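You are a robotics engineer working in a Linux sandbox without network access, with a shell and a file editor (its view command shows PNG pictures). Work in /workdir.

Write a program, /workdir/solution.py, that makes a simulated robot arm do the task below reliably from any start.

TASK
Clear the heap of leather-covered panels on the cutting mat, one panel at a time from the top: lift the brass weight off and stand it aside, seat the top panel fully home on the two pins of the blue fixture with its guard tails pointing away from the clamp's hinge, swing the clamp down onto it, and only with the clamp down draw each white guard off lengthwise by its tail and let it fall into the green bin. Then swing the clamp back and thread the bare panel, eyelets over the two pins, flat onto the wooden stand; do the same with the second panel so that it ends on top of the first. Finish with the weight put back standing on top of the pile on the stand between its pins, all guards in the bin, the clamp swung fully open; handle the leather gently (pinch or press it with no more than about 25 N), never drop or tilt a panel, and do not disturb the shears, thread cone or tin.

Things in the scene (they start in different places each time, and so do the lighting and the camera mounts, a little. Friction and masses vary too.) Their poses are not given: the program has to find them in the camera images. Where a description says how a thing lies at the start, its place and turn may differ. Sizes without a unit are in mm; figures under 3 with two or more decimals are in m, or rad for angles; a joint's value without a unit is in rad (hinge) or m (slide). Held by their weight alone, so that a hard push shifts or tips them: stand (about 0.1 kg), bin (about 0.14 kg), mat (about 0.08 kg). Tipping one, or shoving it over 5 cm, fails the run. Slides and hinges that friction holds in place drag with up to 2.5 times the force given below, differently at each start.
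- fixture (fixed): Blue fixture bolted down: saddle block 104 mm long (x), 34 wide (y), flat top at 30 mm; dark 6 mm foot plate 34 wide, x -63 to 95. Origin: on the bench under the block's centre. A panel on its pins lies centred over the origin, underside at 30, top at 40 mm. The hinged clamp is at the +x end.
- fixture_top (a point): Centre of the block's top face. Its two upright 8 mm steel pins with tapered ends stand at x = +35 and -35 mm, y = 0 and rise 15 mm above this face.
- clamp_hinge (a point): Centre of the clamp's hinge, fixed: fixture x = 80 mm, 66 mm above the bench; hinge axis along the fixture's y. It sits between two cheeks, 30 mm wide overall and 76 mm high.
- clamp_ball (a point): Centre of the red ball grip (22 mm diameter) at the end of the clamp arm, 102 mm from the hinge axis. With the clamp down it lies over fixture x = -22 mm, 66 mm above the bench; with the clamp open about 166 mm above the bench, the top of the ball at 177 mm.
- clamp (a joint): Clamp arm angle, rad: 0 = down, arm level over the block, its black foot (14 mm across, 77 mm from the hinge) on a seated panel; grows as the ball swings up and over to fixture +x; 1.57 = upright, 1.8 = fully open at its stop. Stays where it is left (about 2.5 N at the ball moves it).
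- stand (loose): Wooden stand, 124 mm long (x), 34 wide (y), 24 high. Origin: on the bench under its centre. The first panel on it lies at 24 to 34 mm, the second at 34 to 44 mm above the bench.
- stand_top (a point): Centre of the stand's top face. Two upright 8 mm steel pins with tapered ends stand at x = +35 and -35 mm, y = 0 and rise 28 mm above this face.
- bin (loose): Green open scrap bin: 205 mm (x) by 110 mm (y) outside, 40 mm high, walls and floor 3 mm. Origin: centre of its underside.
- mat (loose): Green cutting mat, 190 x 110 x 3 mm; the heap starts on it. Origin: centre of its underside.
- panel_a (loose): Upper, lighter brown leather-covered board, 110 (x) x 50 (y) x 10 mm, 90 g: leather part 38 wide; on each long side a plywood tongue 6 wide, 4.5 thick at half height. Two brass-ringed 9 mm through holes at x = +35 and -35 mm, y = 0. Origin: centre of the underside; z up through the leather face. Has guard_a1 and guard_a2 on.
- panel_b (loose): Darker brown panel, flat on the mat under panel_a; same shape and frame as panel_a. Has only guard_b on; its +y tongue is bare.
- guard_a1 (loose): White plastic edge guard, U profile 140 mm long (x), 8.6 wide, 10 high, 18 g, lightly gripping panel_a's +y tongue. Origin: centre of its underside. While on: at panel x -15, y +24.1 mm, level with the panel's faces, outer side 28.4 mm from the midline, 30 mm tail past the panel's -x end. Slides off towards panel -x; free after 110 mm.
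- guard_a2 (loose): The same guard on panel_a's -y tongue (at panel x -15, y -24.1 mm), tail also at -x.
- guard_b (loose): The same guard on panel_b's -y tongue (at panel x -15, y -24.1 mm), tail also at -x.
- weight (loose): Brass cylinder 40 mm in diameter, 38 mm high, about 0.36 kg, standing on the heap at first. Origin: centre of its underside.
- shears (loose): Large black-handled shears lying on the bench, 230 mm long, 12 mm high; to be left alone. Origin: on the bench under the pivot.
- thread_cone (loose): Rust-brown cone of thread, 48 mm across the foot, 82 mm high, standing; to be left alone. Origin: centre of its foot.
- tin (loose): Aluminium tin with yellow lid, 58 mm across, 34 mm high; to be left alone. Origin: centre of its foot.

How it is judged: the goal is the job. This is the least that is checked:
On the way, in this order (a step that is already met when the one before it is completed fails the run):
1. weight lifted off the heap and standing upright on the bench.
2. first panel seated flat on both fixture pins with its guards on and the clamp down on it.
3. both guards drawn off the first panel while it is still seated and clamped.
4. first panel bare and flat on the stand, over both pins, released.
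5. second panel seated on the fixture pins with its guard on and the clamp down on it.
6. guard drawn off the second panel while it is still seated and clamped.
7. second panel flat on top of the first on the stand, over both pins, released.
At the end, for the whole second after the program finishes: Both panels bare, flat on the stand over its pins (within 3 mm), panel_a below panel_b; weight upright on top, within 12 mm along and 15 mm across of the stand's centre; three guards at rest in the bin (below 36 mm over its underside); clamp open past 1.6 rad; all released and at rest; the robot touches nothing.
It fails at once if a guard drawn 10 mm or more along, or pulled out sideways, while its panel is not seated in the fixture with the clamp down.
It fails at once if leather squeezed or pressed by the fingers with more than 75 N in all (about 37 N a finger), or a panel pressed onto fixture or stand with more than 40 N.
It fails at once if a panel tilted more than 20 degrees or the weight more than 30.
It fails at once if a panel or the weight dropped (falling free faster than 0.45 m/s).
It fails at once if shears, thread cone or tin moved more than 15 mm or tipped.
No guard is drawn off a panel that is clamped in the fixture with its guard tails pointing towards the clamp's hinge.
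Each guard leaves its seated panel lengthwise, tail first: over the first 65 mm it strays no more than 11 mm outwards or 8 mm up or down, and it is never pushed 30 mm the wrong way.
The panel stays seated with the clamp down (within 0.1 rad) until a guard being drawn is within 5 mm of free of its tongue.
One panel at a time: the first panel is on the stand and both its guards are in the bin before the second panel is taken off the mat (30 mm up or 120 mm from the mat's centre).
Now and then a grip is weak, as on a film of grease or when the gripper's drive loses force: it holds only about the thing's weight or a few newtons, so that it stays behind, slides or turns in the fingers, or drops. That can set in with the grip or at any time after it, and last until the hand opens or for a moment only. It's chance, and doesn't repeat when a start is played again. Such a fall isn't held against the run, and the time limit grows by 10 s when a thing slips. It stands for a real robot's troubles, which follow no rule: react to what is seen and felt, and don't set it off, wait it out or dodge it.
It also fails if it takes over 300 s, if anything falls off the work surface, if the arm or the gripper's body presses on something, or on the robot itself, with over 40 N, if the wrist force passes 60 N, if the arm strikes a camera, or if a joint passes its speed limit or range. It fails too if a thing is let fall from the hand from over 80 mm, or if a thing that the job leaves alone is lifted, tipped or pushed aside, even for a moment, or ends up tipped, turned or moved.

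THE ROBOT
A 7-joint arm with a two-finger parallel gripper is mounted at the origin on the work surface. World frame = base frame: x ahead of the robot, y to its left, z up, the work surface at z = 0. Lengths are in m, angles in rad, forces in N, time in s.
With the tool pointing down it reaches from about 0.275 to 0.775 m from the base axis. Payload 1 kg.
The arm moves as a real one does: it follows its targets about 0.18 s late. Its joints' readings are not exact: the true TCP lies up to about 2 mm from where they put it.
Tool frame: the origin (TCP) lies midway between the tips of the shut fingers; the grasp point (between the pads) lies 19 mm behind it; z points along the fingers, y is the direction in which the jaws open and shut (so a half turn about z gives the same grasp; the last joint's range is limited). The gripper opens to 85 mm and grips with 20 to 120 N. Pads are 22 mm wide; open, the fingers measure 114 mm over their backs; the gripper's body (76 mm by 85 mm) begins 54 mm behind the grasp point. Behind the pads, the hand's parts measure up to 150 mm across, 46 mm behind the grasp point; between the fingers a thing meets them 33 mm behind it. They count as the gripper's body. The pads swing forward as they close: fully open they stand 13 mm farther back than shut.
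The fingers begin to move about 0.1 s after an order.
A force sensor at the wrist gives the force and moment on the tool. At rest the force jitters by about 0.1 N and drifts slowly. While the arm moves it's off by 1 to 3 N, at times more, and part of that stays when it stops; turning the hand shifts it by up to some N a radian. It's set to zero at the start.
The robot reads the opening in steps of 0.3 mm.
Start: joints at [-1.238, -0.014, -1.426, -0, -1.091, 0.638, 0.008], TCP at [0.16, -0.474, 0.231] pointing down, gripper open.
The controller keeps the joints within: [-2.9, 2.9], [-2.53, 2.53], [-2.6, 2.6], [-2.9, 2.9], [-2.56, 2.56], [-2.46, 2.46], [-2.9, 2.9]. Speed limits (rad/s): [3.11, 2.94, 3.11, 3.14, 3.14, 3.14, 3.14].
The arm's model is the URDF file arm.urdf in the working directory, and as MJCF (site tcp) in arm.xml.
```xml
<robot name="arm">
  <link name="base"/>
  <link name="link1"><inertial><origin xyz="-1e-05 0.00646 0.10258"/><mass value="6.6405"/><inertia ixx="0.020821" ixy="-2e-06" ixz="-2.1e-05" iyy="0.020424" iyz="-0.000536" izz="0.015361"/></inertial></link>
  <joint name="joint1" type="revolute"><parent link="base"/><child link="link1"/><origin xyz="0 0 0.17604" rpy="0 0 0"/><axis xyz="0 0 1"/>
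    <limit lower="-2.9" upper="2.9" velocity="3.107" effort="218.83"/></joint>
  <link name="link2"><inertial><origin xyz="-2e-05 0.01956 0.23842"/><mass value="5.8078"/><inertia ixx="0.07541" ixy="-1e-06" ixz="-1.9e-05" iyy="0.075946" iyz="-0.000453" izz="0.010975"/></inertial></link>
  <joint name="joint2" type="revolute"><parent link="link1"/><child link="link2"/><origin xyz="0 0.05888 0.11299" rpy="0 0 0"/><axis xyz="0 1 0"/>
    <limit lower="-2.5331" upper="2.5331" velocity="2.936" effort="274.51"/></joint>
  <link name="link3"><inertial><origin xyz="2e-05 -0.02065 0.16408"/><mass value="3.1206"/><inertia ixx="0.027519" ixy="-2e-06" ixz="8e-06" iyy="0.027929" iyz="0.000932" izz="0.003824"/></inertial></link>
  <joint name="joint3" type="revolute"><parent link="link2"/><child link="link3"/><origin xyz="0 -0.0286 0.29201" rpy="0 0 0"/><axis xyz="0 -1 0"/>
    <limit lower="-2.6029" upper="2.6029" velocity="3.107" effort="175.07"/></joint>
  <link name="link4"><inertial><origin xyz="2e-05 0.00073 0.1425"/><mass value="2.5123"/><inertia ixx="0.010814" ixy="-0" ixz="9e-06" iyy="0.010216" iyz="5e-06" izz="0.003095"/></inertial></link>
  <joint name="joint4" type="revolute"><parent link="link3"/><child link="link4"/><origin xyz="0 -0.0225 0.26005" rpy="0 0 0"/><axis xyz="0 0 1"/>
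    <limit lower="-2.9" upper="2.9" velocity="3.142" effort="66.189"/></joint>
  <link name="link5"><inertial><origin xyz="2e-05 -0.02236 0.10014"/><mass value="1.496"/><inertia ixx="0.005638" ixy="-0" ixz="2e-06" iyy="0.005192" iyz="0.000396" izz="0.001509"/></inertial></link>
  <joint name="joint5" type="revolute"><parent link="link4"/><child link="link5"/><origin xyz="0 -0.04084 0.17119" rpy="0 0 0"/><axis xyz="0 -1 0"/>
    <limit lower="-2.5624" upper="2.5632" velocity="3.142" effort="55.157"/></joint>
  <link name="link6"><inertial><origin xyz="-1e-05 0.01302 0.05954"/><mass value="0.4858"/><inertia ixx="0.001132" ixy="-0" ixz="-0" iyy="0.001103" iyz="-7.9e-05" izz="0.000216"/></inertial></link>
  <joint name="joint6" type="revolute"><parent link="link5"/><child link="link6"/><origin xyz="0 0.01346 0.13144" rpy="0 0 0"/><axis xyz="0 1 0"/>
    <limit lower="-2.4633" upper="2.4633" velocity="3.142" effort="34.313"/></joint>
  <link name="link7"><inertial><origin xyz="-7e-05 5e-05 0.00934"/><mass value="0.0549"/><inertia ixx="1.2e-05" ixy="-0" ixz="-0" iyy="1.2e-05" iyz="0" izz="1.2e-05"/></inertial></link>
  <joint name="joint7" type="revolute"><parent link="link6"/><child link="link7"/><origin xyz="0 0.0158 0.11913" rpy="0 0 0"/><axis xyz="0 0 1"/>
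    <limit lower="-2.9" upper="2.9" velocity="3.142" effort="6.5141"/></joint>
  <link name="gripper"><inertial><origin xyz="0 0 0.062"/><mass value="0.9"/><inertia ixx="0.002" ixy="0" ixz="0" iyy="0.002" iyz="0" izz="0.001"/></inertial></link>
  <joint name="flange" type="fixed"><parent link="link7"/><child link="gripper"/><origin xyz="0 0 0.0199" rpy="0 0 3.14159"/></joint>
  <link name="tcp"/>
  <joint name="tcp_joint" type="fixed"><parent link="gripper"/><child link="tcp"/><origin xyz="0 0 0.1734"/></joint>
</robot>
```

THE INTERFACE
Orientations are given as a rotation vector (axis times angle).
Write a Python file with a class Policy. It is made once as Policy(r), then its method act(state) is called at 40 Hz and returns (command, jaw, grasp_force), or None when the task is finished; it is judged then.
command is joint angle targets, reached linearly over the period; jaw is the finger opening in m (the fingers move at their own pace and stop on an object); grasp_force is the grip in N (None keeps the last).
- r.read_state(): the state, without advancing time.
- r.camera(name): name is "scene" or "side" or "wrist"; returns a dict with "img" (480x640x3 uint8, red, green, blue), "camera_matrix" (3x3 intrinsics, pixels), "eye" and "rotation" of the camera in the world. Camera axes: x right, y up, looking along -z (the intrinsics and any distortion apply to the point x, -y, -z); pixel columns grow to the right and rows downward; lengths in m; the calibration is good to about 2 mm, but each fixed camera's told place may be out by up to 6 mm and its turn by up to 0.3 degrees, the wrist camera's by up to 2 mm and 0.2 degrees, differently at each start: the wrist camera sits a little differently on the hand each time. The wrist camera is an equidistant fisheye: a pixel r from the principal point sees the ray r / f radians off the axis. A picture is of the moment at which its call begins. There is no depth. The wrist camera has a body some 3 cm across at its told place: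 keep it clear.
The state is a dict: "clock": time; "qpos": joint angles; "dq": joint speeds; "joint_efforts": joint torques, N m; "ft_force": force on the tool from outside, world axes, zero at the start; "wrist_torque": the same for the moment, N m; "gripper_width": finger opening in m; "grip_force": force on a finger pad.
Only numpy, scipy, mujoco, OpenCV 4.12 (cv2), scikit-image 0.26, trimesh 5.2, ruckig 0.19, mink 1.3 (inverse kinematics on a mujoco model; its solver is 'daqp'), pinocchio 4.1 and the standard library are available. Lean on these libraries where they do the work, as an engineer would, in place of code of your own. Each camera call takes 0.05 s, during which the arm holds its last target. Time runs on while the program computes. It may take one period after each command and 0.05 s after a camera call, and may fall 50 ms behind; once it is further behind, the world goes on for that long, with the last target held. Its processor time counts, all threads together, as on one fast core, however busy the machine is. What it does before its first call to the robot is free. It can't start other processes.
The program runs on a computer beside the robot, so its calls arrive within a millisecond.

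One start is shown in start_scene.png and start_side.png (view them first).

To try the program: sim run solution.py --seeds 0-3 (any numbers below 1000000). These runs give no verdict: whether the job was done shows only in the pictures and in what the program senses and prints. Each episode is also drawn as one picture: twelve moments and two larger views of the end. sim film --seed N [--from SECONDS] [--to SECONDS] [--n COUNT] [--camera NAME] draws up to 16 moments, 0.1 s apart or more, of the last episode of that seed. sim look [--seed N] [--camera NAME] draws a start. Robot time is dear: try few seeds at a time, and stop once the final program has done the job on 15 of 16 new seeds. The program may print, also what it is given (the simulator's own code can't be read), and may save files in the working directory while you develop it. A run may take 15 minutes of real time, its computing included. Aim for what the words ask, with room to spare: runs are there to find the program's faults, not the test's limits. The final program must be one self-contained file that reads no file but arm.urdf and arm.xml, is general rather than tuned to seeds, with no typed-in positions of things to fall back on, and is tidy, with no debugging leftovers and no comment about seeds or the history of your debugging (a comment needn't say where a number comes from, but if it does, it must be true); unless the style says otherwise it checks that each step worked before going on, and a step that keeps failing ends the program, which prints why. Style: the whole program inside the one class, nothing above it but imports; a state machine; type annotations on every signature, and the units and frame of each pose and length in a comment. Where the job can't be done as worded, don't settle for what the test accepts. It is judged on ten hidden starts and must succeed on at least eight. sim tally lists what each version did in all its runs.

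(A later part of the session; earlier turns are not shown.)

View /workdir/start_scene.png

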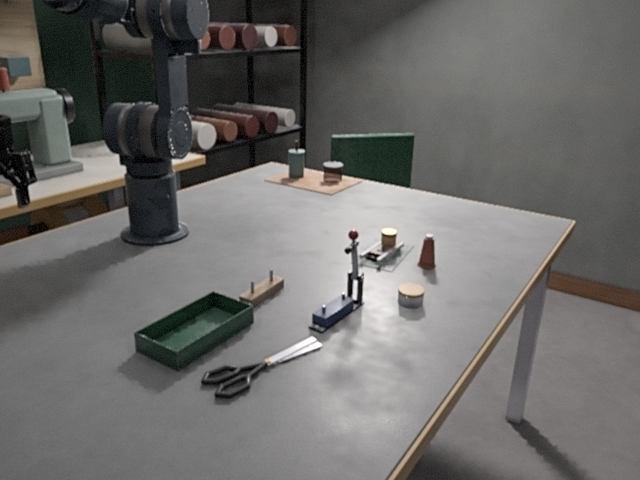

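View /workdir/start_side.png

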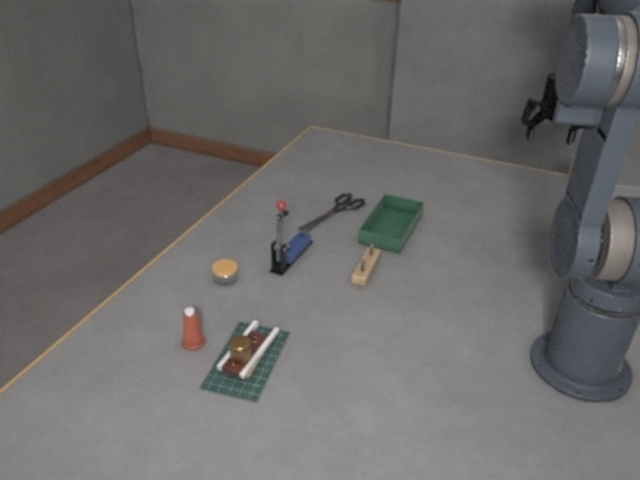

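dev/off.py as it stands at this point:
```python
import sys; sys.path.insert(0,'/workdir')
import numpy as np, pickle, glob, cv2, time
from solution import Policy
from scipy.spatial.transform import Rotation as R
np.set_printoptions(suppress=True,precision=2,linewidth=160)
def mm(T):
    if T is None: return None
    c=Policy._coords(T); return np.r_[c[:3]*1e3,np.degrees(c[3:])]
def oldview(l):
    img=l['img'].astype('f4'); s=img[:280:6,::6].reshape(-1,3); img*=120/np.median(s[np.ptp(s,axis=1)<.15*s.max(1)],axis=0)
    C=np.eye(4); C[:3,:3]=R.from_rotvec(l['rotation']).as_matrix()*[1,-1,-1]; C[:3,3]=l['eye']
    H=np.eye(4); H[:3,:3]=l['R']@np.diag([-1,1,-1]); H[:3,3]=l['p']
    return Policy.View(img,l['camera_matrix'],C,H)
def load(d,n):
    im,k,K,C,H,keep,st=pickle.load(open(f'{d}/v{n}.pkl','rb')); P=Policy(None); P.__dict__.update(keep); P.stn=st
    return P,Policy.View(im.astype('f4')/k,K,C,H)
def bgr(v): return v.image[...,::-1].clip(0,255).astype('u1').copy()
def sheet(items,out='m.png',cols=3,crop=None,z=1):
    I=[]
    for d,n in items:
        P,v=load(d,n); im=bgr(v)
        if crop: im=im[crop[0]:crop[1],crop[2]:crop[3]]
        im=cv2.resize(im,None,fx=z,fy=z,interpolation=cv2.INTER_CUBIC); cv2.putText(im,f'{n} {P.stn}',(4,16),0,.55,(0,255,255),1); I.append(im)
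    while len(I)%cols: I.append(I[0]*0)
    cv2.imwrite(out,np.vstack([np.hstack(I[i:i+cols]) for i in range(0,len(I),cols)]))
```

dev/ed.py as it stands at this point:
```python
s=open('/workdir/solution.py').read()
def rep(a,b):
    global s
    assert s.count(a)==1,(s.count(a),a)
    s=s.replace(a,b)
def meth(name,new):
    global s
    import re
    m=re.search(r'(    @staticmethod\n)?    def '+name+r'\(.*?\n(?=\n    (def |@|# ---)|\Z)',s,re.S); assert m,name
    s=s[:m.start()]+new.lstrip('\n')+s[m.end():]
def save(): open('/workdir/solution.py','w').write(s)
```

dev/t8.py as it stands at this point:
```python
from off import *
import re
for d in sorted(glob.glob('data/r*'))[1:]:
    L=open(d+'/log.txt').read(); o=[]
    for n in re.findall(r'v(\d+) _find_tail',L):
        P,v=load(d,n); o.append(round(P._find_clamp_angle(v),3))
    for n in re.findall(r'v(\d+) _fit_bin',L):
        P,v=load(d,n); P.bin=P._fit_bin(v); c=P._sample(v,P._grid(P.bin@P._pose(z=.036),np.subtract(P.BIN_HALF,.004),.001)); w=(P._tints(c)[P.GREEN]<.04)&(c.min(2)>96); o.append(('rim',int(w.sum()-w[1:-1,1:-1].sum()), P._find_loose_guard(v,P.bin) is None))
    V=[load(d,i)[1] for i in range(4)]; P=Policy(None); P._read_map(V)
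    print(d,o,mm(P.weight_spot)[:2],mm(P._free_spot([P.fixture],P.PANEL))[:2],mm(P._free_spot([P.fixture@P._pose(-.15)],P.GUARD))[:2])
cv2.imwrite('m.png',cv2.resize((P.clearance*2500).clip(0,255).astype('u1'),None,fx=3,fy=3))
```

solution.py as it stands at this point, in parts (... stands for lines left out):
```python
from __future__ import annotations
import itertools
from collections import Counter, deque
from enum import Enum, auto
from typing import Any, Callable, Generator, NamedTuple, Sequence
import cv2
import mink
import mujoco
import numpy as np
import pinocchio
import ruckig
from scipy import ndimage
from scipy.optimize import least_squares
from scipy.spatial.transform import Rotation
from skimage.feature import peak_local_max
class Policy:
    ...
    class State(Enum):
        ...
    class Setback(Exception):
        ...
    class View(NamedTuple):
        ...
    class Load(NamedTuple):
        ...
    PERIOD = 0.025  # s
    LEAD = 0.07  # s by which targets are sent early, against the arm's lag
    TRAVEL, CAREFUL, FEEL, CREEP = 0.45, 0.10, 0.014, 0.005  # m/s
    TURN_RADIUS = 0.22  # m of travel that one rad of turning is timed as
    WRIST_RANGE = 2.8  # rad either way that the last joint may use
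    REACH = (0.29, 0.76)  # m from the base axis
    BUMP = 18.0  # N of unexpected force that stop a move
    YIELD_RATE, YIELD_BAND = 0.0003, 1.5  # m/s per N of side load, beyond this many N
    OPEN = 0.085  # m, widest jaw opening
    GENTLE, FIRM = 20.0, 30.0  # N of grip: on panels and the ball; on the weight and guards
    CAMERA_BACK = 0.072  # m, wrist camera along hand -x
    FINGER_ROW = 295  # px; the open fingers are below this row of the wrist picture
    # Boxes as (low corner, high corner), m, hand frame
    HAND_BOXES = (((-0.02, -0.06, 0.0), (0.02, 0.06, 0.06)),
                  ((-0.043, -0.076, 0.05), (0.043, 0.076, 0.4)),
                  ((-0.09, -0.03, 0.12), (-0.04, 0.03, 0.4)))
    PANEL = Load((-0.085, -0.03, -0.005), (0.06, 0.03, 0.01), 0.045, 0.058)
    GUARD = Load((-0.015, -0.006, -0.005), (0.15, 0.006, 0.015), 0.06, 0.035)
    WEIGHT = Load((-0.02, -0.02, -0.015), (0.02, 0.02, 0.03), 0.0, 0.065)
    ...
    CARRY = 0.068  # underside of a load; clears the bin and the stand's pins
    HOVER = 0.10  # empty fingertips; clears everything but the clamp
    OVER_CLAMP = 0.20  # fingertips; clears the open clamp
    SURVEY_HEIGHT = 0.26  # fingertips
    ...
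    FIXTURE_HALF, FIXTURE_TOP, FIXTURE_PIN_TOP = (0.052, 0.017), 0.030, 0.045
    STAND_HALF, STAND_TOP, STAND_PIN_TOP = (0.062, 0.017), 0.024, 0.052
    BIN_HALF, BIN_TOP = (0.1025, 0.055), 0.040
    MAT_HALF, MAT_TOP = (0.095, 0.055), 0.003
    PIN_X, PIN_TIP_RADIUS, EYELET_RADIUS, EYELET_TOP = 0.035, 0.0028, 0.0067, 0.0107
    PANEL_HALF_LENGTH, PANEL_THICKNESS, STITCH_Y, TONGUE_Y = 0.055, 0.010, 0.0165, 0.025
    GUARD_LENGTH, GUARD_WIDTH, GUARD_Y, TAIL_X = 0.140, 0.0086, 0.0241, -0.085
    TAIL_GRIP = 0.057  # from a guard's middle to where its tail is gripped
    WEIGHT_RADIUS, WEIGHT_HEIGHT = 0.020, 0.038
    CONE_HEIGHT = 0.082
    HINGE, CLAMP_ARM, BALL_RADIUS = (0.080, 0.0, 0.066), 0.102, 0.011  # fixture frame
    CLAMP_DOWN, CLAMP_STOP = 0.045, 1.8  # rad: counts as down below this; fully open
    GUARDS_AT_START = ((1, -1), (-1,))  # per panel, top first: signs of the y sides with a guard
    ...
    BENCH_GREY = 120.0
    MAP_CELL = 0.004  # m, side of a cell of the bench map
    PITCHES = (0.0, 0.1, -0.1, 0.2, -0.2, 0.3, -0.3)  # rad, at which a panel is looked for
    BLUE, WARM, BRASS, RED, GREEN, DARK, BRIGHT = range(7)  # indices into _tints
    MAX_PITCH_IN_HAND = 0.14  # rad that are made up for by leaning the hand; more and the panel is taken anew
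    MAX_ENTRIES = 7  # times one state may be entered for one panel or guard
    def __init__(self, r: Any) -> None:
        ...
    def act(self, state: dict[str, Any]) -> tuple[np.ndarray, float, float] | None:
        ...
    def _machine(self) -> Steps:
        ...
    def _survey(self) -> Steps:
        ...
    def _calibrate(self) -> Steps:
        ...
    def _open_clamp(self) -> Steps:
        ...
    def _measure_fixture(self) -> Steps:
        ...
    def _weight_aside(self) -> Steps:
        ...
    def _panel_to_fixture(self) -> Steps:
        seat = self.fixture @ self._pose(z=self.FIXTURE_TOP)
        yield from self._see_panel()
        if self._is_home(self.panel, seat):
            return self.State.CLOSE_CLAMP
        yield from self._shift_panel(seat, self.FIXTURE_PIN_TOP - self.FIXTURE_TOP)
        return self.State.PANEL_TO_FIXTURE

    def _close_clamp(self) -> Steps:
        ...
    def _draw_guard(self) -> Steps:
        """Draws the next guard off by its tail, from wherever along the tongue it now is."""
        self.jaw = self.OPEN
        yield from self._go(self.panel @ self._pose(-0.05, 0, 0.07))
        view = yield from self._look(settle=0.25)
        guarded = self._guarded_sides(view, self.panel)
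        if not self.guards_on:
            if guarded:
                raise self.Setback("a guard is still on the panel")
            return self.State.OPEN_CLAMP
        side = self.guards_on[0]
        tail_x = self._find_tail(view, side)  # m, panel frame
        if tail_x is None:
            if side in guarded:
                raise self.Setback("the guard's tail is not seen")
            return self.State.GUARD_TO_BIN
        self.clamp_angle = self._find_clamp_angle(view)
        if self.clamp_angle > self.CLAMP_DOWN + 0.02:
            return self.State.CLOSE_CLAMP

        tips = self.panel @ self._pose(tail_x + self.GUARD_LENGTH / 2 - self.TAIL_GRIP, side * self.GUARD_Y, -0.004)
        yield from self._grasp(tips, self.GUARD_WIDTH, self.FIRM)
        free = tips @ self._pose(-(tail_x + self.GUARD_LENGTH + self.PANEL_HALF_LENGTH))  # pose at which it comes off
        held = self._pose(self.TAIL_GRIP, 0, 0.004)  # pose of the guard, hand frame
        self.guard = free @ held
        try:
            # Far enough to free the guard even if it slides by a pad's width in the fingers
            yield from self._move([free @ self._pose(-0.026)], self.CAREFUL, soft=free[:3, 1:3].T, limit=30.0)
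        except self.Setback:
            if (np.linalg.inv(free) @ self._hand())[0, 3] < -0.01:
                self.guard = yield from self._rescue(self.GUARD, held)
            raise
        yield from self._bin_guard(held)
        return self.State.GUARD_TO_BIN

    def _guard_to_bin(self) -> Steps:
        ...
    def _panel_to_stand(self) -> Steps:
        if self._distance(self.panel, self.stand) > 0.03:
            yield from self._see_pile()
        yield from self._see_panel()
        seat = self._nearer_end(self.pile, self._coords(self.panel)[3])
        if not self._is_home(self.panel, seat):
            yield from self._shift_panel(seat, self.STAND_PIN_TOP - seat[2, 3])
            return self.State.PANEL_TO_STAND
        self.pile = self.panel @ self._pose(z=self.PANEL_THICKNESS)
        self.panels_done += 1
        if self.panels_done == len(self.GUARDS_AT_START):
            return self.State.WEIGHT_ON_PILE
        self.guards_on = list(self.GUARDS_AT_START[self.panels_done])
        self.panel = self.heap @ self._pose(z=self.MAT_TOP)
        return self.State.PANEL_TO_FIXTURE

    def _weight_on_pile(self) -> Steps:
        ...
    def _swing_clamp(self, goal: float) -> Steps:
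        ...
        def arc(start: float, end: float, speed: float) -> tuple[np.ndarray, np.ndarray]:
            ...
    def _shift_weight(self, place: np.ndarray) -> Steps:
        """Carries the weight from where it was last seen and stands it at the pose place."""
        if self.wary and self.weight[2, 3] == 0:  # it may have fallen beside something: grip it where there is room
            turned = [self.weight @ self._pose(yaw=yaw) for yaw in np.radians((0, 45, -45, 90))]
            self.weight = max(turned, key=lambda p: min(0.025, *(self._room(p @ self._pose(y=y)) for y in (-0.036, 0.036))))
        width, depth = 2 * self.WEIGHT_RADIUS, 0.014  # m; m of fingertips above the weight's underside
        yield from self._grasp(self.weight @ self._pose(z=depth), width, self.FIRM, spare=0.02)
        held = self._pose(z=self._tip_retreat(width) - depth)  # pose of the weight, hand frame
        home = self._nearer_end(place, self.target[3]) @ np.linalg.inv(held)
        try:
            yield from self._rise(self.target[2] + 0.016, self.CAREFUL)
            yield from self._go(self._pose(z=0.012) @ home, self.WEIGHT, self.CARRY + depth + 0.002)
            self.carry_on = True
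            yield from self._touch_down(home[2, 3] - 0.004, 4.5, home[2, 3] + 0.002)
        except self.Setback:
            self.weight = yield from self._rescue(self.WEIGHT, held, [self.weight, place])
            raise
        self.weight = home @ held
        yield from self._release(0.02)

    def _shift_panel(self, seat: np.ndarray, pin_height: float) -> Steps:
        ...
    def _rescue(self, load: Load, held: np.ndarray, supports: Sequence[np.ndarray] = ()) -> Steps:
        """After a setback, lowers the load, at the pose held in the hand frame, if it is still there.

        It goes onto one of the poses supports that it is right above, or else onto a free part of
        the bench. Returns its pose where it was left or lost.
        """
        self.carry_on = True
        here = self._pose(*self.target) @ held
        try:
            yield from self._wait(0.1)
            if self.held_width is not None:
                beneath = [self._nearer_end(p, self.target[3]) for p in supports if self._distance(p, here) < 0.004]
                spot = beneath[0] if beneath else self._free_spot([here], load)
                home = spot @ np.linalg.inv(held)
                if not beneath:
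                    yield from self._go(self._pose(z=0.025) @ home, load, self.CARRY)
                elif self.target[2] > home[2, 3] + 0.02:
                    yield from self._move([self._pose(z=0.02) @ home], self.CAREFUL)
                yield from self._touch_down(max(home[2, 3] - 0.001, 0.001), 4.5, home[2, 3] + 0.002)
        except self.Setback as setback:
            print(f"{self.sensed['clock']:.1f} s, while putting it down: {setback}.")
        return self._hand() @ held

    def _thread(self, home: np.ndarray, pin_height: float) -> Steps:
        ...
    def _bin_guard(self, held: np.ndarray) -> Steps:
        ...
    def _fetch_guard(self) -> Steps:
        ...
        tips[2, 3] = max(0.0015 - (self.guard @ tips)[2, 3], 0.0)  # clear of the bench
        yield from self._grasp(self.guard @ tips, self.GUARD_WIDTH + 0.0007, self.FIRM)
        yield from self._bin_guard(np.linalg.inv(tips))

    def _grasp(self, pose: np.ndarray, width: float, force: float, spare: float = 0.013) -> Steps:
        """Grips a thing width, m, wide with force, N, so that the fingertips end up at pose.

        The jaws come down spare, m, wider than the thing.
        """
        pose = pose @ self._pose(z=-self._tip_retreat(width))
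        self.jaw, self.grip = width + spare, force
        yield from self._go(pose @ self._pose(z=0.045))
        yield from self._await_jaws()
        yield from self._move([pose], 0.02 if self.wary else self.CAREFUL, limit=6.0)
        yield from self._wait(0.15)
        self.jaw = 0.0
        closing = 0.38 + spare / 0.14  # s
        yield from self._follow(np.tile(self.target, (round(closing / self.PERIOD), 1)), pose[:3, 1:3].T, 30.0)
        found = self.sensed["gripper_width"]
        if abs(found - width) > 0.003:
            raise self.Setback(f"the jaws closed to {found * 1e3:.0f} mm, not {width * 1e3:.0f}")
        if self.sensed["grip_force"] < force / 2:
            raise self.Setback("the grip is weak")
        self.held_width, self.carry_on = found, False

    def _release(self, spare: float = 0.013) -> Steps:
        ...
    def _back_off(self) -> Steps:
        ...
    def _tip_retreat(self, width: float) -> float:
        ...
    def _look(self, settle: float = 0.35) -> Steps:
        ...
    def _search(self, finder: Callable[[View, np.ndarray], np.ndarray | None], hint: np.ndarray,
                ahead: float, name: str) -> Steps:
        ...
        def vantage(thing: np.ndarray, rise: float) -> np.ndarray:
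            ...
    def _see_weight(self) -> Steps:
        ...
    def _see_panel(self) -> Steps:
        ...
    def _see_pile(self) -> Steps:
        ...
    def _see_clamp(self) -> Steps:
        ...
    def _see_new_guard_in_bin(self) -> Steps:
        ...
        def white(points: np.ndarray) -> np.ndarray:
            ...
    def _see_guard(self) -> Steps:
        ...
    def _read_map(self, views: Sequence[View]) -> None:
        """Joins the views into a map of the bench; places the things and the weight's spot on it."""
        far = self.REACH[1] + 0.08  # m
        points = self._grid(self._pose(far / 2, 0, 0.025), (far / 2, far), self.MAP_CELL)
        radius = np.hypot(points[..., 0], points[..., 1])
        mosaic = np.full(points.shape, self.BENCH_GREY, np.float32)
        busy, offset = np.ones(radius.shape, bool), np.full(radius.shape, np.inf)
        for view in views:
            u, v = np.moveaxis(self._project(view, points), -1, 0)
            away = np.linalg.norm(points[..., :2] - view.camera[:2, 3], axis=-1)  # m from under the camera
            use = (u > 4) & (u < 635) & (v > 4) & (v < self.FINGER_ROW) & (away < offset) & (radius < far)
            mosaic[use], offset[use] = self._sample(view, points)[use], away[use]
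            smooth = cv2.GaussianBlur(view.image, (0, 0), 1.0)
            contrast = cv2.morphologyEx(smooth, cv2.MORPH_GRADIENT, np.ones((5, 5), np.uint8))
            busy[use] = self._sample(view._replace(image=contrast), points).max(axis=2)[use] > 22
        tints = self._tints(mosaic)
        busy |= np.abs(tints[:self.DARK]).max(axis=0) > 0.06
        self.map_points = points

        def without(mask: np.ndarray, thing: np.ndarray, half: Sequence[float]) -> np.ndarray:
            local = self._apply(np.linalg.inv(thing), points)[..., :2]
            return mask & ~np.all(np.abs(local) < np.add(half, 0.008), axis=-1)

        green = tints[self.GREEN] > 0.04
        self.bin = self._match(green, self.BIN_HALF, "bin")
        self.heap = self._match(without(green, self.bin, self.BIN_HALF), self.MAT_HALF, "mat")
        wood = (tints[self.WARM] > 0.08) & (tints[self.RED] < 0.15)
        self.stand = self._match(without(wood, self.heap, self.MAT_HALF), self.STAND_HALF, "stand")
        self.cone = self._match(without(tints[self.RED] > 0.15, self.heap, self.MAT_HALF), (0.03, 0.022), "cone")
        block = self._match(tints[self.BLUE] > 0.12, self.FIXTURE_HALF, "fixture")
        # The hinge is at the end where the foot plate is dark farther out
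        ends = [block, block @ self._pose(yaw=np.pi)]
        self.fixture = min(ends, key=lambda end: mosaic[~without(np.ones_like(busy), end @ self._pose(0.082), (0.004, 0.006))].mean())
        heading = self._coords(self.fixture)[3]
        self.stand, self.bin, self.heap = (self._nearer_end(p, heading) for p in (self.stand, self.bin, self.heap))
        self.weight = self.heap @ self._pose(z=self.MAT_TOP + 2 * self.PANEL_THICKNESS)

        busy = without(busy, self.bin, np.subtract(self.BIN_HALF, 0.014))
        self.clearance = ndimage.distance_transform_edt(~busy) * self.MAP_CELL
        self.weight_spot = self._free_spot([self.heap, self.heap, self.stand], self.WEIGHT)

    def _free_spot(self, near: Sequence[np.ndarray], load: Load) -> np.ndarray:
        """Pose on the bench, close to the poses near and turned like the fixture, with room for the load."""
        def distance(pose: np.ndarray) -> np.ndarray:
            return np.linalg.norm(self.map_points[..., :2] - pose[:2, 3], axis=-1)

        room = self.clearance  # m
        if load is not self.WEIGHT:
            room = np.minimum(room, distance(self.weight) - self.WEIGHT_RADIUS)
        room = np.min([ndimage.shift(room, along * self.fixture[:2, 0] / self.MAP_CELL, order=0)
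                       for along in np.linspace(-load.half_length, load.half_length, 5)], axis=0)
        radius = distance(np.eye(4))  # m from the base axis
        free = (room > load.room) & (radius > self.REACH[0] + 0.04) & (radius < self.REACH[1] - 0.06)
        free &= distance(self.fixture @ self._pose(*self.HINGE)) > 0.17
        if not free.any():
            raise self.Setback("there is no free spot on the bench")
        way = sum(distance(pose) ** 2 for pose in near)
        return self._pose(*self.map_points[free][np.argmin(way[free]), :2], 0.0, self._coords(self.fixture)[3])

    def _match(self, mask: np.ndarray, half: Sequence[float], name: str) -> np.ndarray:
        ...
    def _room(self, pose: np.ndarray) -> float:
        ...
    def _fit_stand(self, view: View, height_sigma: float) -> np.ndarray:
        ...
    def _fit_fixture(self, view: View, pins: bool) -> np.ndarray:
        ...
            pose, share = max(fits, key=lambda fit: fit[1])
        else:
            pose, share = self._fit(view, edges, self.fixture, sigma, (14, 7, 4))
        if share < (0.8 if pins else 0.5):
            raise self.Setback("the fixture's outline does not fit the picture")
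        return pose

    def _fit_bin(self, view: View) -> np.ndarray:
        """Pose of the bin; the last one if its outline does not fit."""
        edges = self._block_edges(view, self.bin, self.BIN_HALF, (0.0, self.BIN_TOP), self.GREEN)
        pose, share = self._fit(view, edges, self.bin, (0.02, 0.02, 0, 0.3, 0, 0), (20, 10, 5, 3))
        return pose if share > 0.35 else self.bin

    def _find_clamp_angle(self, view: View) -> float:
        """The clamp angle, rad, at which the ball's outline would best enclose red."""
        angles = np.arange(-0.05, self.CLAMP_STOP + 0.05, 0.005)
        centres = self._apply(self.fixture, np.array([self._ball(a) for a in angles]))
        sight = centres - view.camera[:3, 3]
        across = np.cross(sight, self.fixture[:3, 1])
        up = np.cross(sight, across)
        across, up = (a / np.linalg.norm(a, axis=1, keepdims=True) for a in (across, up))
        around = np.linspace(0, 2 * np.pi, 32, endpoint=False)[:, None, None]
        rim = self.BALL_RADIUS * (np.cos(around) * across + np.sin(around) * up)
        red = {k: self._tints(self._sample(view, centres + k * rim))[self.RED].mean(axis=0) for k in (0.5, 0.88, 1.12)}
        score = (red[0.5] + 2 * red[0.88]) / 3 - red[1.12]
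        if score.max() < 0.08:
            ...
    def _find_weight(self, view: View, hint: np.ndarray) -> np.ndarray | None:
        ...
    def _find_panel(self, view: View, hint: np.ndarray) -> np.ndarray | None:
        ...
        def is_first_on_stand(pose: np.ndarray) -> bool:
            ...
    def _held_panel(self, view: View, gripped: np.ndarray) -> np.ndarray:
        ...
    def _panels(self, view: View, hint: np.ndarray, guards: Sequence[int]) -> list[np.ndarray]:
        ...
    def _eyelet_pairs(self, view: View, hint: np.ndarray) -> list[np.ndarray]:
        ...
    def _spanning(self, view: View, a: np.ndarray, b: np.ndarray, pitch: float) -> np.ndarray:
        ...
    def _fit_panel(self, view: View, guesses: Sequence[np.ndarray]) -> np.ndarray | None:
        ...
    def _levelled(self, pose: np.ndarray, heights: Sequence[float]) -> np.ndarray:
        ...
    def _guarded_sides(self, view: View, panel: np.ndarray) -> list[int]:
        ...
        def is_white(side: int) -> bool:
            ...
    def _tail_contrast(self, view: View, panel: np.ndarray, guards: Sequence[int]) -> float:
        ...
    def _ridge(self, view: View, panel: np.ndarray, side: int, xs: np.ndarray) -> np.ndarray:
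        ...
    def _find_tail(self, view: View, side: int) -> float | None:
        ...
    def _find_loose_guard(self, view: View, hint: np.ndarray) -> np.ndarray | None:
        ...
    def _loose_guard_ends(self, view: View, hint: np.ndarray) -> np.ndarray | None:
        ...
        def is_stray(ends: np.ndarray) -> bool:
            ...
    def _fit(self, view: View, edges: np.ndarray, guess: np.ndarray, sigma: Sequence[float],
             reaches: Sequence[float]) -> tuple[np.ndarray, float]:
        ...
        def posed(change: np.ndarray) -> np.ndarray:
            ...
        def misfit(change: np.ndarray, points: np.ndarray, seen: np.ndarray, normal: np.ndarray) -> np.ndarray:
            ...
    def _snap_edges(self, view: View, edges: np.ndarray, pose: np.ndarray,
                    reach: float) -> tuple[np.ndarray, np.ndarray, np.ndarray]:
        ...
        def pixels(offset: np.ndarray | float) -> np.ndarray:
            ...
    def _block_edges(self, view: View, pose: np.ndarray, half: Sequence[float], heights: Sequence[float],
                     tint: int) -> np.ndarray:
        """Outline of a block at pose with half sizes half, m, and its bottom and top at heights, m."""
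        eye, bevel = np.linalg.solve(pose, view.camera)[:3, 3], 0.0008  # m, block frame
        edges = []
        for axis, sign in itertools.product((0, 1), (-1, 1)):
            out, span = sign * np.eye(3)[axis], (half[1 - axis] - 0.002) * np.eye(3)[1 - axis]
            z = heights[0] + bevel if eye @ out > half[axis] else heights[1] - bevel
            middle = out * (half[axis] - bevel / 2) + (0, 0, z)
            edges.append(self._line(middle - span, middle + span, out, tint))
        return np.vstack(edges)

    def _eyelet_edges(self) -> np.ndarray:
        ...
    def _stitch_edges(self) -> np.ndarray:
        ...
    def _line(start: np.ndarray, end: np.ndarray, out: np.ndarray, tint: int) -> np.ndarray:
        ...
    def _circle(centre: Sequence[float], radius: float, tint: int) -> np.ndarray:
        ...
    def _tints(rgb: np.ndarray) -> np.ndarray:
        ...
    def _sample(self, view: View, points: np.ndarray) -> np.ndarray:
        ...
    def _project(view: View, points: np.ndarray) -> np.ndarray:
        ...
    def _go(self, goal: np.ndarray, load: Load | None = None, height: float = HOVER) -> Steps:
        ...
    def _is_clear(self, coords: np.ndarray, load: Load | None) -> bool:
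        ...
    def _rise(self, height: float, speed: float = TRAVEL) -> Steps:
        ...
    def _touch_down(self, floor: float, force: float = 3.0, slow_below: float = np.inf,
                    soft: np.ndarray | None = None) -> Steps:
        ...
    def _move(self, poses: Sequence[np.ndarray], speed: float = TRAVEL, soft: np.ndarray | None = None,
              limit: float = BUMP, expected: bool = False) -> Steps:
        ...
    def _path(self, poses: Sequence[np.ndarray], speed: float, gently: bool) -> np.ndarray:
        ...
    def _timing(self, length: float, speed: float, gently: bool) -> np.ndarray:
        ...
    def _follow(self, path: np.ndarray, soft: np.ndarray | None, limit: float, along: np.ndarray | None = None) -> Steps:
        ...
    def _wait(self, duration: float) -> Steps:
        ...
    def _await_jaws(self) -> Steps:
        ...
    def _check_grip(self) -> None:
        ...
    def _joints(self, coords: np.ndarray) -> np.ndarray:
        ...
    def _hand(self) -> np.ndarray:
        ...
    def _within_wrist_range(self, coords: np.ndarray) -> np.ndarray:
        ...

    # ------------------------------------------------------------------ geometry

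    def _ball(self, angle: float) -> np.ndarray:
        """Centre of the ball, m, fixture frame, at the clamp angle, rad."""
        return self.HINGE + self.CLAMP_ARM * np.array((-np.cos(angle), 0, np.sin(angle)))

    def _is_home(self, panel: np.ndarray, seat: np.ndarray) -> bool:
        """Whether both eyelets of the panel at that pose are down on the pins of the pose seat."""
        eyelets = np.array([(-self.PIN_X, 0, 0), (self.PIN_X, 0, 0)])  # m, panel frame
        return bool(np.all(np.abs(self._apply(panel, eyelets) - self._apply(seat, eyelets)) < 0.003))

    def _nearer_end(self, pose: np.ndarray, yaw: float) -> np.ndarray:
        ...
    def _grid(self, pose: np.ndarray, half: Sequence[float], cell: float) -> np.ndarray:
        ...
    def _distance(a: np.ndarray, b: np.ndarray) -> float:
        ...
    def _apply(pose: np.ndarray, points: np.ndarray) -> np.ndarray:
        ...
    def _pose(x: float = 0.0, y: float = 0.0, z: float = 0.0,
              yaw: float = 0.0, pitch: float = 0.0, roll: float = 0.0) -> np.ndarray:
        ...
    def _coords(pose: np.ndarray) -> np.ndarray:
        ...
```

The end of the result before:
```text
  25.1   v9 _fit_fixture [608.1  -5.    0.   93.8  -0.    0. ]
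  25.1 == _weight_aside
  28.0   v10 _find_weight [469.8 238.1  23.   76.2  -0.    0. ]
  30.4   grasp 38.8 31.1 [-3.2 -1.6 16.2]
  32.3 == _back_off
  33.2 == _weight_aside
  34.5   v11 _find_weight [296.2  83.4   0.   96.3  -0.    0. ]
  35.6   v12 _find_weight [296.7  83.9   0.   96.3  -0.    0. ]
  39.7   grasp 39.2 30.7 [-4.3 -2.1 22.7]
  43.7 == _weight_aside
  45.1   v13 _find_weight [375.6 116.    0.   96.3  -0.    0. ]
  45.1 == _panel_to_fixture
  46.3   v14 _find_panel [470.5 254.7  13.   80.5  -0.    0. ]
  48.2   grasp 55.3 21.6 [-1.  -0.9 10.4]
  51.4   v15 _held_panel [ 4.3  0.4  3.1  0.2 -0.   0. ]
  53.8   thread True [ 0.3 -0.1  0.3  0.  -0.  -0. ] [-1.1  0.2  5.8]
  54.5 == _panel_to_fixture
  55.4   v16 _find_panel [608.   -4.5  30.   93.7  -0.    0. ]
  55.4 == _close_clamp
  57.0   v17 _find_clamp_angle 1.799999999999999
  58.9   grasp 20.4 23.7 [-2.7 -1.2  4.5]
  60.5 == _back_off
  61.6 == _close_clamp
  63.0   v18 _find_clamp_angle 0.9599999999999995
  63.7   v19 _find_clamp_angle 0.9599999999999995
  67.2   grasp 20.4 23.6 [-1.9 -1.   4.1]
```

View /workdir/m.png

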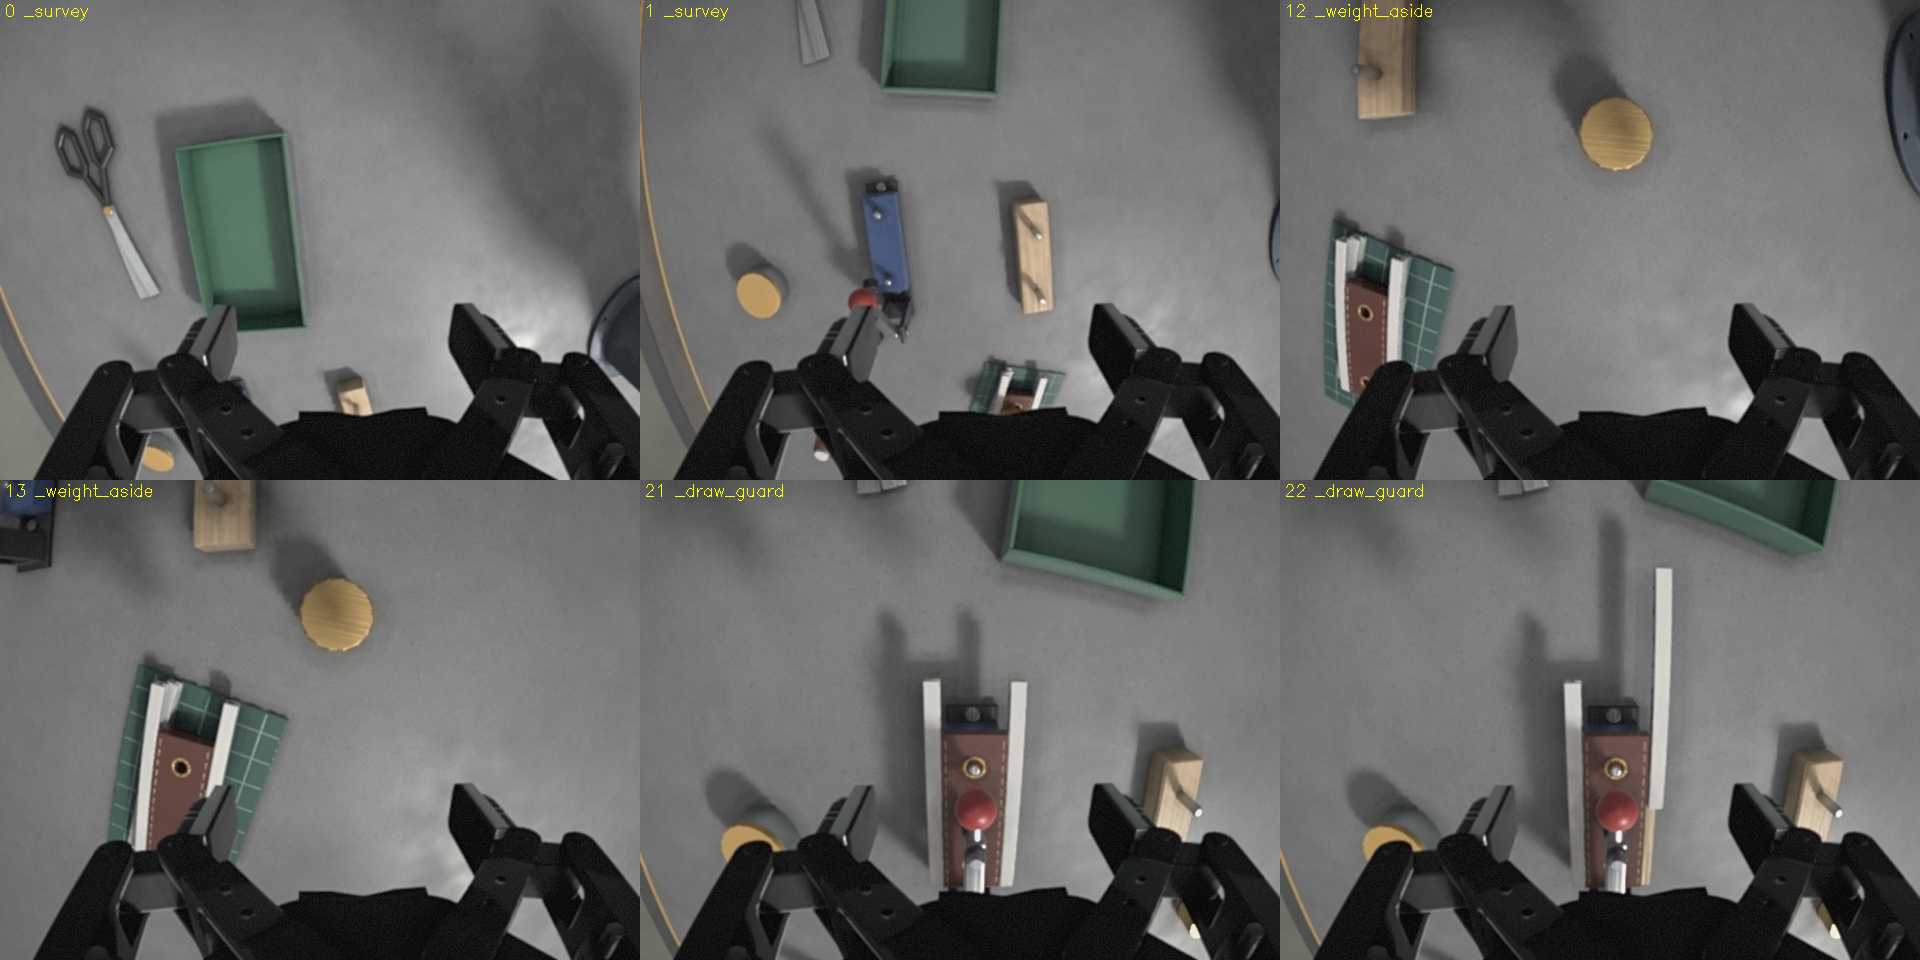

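```bash
cd /workdir; mkdir -p looks; for s in $(seq 100 179); do f=$(sim look --seed $s --camera side | awk '{print $2}'); mv $f looks/$s.png; done; cat > dev/lay.py <<'E'
from off import *
K=np.array([[594.5,0,322],[0,594.5,245.7],[0,0,1]]); eye=np.array([.145,.973,.788]); Rc=R.from_rotvec([0.26194231,-1.32243675,-2.41483304]).as_matrix()*[1,-1,-1]
P=Policy(None); pts=P._grid(P._pose(.52,0,.028),(.32,.55),.004); P.map_points=pts
l=(pts-eye)@Rc; uv=(l[...,:2]/l[...,2:]*594.5+K[:2,2]).astype('f4'); ims=[]
for s in range(100,180):
    im=cv2.imread(f'looks/{s}.png')[...,::-1].astype('f4'); im*=120/np.median(im[250:,100:500].reshape(-1,3),0); M=cv2.remap(im,uv,None,1); t=P._tints(M)
    try:
        b=P._match(t[P.GREEN]>.07,P.BIN_HALF,'bin'); f=P._nearer_end(P._match(t[P.BLUE]>.12,P.FIXTURE_HALF,'f'),1.57); st=P._match((t[P.WARM]>.08)&(t[P.RED]<.13)&(M[...,0]>130),P.STAND_HALF,'s')
    except P.Setback as e: print(s,e); continue
    o=[]
    for T,h in((b,P.BIN_HALF),(st,P.STAND_HALF)):
        q=P._apply(np.linalg.inv(f),P._grid(T,h,.002)).reshape(-1,3); m=(q[:,0]<-.05)&(q[:,0]>-.225)
        lane=m&(np.abs(q[:,1])<.042); o.append((round(q[lane,0].max()*1e3) if lane.any() else None, round(np.abs(q[m,1]).min()*1e3) if m.any() else None))
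    if any(x[1] is not None and x[1]<55 for x in o): print(s,mm(f)[[0,1,3]].round(),'bin',mm(b)[:2].round(),o[0],'stand',mm(st)[:2].round(),o[1]); ims.append(cv2.putText(cv2.resize(M[...,::-1].clip(0,255).astype('u1'),None,fx=1.7,fy=1.7),str(s),(5,20),0,.7,(0,255,255)))
while len(ims)%4: ims.append(ims[0]*0)
cv2.imwrite('m.png',np.vstack([np.hstack(ims[i:i+4]) for i in range(0,len(ims),4)]))
E
python dev/lay.py
```

View /workdir/m.png

```text
118 [600. 112.  88.] bin [ 588. -140.] (-147, 0) stand [768.   4.] (None, 122)
138 [712. 104. 108.] bin [528.  60.] (None, 150) stand [840.  88.] (None, 53)
145 [ 676. -120.   88.] bin [576. -84.] (-51, 38) stand [772.  16.] (None, None)
146 [644.  48.  92.] bin [540. -40.] (None, 49) stand [ 452. -184.] (None, 185)
156 [556. -52.  84.] bin [444. -40.] (None, 50) stand [ 392. -260.] (None, 126)
167 [708. -48.  92.] bin [600. -40.] (None, 52) stand [828. -40.] (None, None)
172 [652.  48.  92.] bin [ 552. -252.] (None, 49) stand [512.  20.] (None, 125)
```

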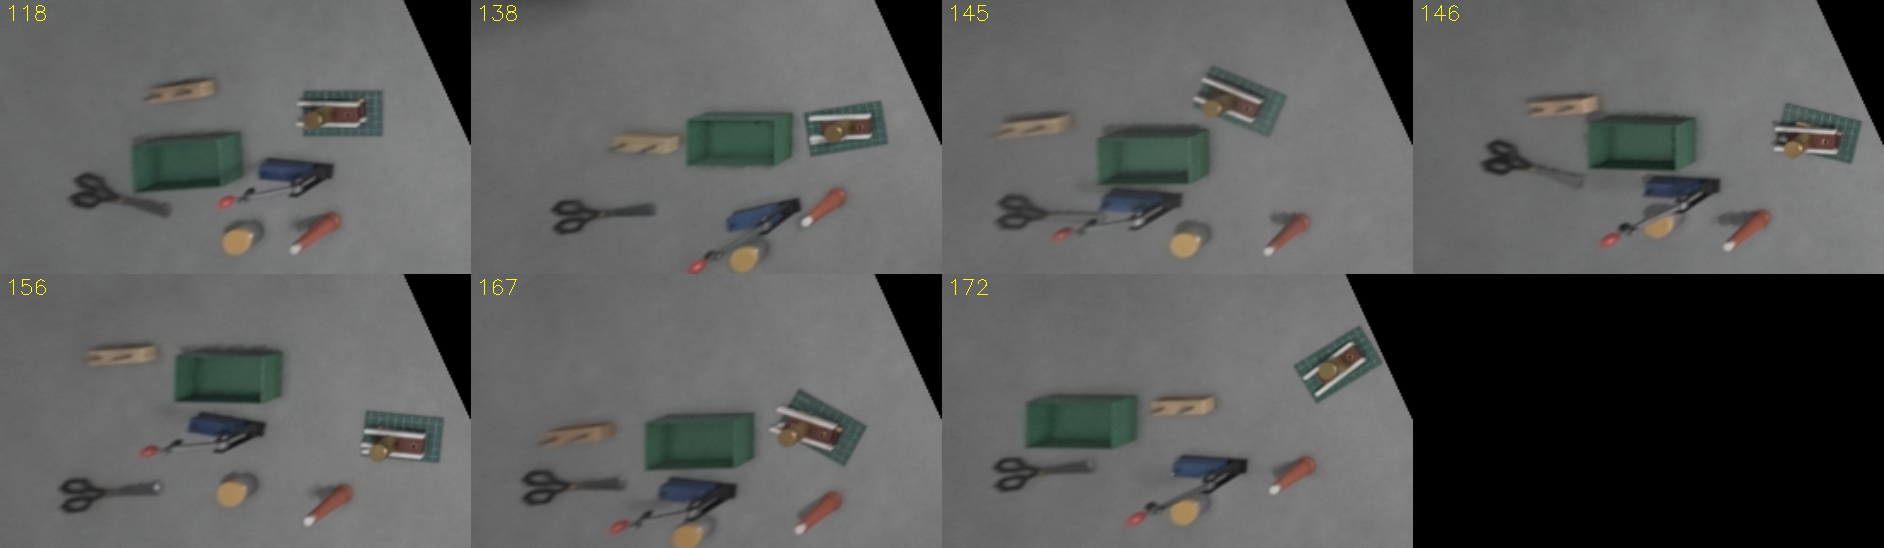

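```bash
cd /workdir/dev; python - <<'E'
from ed import *
rep("""        try:
            # Far enough to free the guard even if it slides by a pad's width in the fingers
            yield from self._move([free @ self._pose(-0.026)], self.CAREFUL, soft=free[:3, 1:3].T, limit=30.0)
        except""","""        # Strokes, m past that pose; the longest frees the guard even if it slides by a pad's width in the fingers
        strokes = np.arange(-0.04, 0.0261, 0.002)
        gaps = [self._gap_to_bin(free @ self._pose(-stroke), 0.016, 0.013) for stroke in strokes]  # m
        stroke = strokes[max(np.sum(np.minimum.accumulate(gaps) > 0.002) - 1, 0)]
        try:
            yield from self._move([free @ self._pose(-stroke)], self.CAREFUL, soft=free[:3, 1:3].T, limit=30.0)
            if stroke < 0.01:
                print(f"The bin is in the way: the guard's last {max(-stroke, 0) * 1e3:.0f} mm are eased off sideways.")
                yield from self._move([free @ self._pose(-stroke, side * 0.0095)], 0.02, soft=free[:3, 2:3].T, limit=30.0)
        except""")
rep("""        pose = pose @ self._pose(z=-self._tip_retreat(width))
        self.jaw, self.grip""","""        pose = pose @ self._pose(z=-self._tip_retreat(width))
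        tight = pose[2, 3] < self.BIN_TOP and self._gap_to_bin(pose, 0.011, (width + spare) / 2 + self.PAD_THICKNESS) < 0.005
        spare = 0.007 if tight else spare
        self.jaw, self.grip""")
rep("0.02 if self.wary else self.CAREFUL","0.02 if self.wary or tight else self.CAREFUL")
rep("""        The jaws come down spare, m, wider than the thing.
""","""        The jaws come down spare, m, wider than the thing; narrower and slower next to the bin's wall.
""")
rep("""    GENTLE, FIRM""","""    PAD_THICKNESS = 0.008  # m
    GENTLE, FIRM""")
rep("""    def _is_home(""","""    def _gap_to_bin(self, pose: np.ndarray, half_x: float, half_y: float) -> float:
        \"\"\"Distance, m, seen from above, from the bin's walls to a rectangle of those half sizes, m, at pose.\"\"\"
        local = self._grid(np.linalg.inv(self.bin) @ pose, (half_x, half_y), 0.002)[..., :2]  # m, bin frame
        return float(np.abs(np.max(np.abs(local) - self.BIN_HALF, axis=-1)).min())

    def _is_home(""")
meth('_fit_bin','''
    def _fit_bin(self, view: View) -> np.ndarray:
        """Pose of the bin, which may have been nudged; the last one known if its outline does not fit."""
        def fitted(guess: np.ndarray) -> tuple[np.ndarray, float]:
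            edges = self._block_edges(view, guess, self.BIN_HALF, (0.0, self.BIN_TOP), self.GREEN)
            return self._fit(view, edges, guess, (0.02, 0.02, 0, 0.3, 0, 0), (20, 10, 6))

        pose, share = fitted(self.bin)
        if share < 0.6:
            near = np.linalg.norm(self.map_points - self.bin[:3, 3], axis=-1) < 0.17
            green = near & (self._tints(self._sample(view, self.map_points))[self.GREEN] > 0.04)
            pose, share = fitted(self._nearer_end(self._match(green, self.BIN_HALF, "bin"), self._coords(self.bin)[3]))
        return pose if share > 0.5 else self.bin
''')
rep("""        self.heap = self._match(without(green""","""        self.bin = self._fit_bin(min(views, key=lambda view: self._distance(view.camera, self.bin)))
        self.heap = self._match(without(green""")
rep("""        if not free.any():""","""        if load is self.WEIGHT:  # it stays there, so not where the guards are drawn
            free &= distance(self.fixture @ self._pose(-0.15)) > 0.14
        if not free.any():""")
rep("middle = out * (half[axis] - bevel / 2)","middle = out * (half[axis] - bevel / 4)")
rep("""            yield from self._go(self._pose(z=0.012) @ home, self.WEIGHT,""","""            # Stop short by as much as it can have slid in the fingers
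            yield from self._go(self._pose(z=self.WEIGHT_HEIGHT - depth + 0.002) @ home, self.WEIGHT,""")
rep("self._touch_down(max(home[2, 3] - 0.001, 0.001), 4.5, home[2, 3] + 0.002)","self._touch_down(home[2, 3] - 0.001, 4.5, home[2, 3] + 0.004)")
rep("""        if self._is_home(self.panel, seat):
            return self.State.CLOSE_CLAMP""","""        if self._is_home(self.panel, seat):
            self.panel = self._levelled(self.panel, [self.FIXTURE_TOP])
            return self.State.CLOSE_CLAMP""")
rep("        self.pile = self.panel @ self._pose(z=self.PANEL_THICKNESS)\n","        self.pile = self._levelled(self.panel, [seat[2, 3]]) @ self._pose(z=self.PANEL_THICKNESS)\n")
rep("self._apply(seat, eyelets)) < 0.003))","self._apply(seat, eyelets)) < (0.0025, 0.0025, 0.0035)))")
save()
E
cd ..; cat > dev/t10.py <<'E'
from off import *
import re
for d in sorted(glob.glob('data/r*'))[2:]:
    L=open(d+'/log.txt').read(); P0=Policy(None); sh=[]; f=P0._fit
    def g(*a):
        r=f(*a); sh.append(round(r[1],2)); return r
    P0._fit=g; P0._read_map([load(d,i)[1] for i in range(4)]); o=[mm(P0.bin)[[0,1,3]]]
    for n in re.findall(r'v(\d+) _fit_bin',L)[:1]:
        P,v=load(d,n); P._fit=g; P.map_points=P0.map_points; P.bin=P._fit_bin(v); o+=[mm(P.bin)[[0,1,3]],mm(P._find_loose_guard(v,P.bin))]
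    print(d[-12:],*o,sh,[round(P0._gap_to_bin(P0.fixture@P0._pose(x,y),.011,h)*1e3) for x,y,h in((0,0,.043),(-.072,.024,.019),(-.208,.024,.013))])
E
python dev/t10.py
```

```text
1118752_9928 [540.    40.    88.24] [540.39  40.39  87.69] None [0.47, 0.47, 0.97] [21, 27, 163]
131339_15618 [479.52 101.38  89.65] [477.13 103.5   90.14] None [0.79, 0.9] [22, 8, 74]
131341_15615 [428.01 -15.02  86.01] [0.62] [60, 50, 51]
131341_15620 [ 341.72 -296.88   87.36] [0.73] [245, 193, 221]
131662_15622 [488.71  15.76  90.78] [488.32  19.72  90.73] None [0.56, 0.56, 0.96] [57, 47, 106]
800174_26032 [428.01 -15.02  86.01] [427.04 -14.66  86.34] None [0.62, 0.89] [60, 50, 51]
800174_26034 [ 341.72 -296.88   87.36] [ 340.94 -295.98   87.22] None [0.73, 0.96] [245, 193, 221]
800264_26037 [ 385.41 -225.53   87.49] [ 384.14 -225.92   87.66] None [0.91, 1.0] [181, 113, 131]
800391_26042 [ 349.16 -292.62   92.17] [ 346.81 -290.17   92.35] None [0.83, 0.86] [255, 198, 177]
3475608_3678 [ 542.46 -257.39   85.05] [ 540.   -256.     84.22] None [0.62, 0.34, 0.46] [136, 65, 0]
3475611_3682 [455.74 -82.21  94.86] [457.5  -80.31  94.9 ] None [0.79, 0.71] [140, 125, 114]
3475611_3684 [443.32 -60.39  89.14] [441.41 -56.34  88.55] None [0.75, 0.79] [127, 124, 130]
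3475623_3688 [525.73 -20.84  88.5 ] [525.78 -20.55  88.34] None [0.89, 0.71] [63, 56, 54]
```

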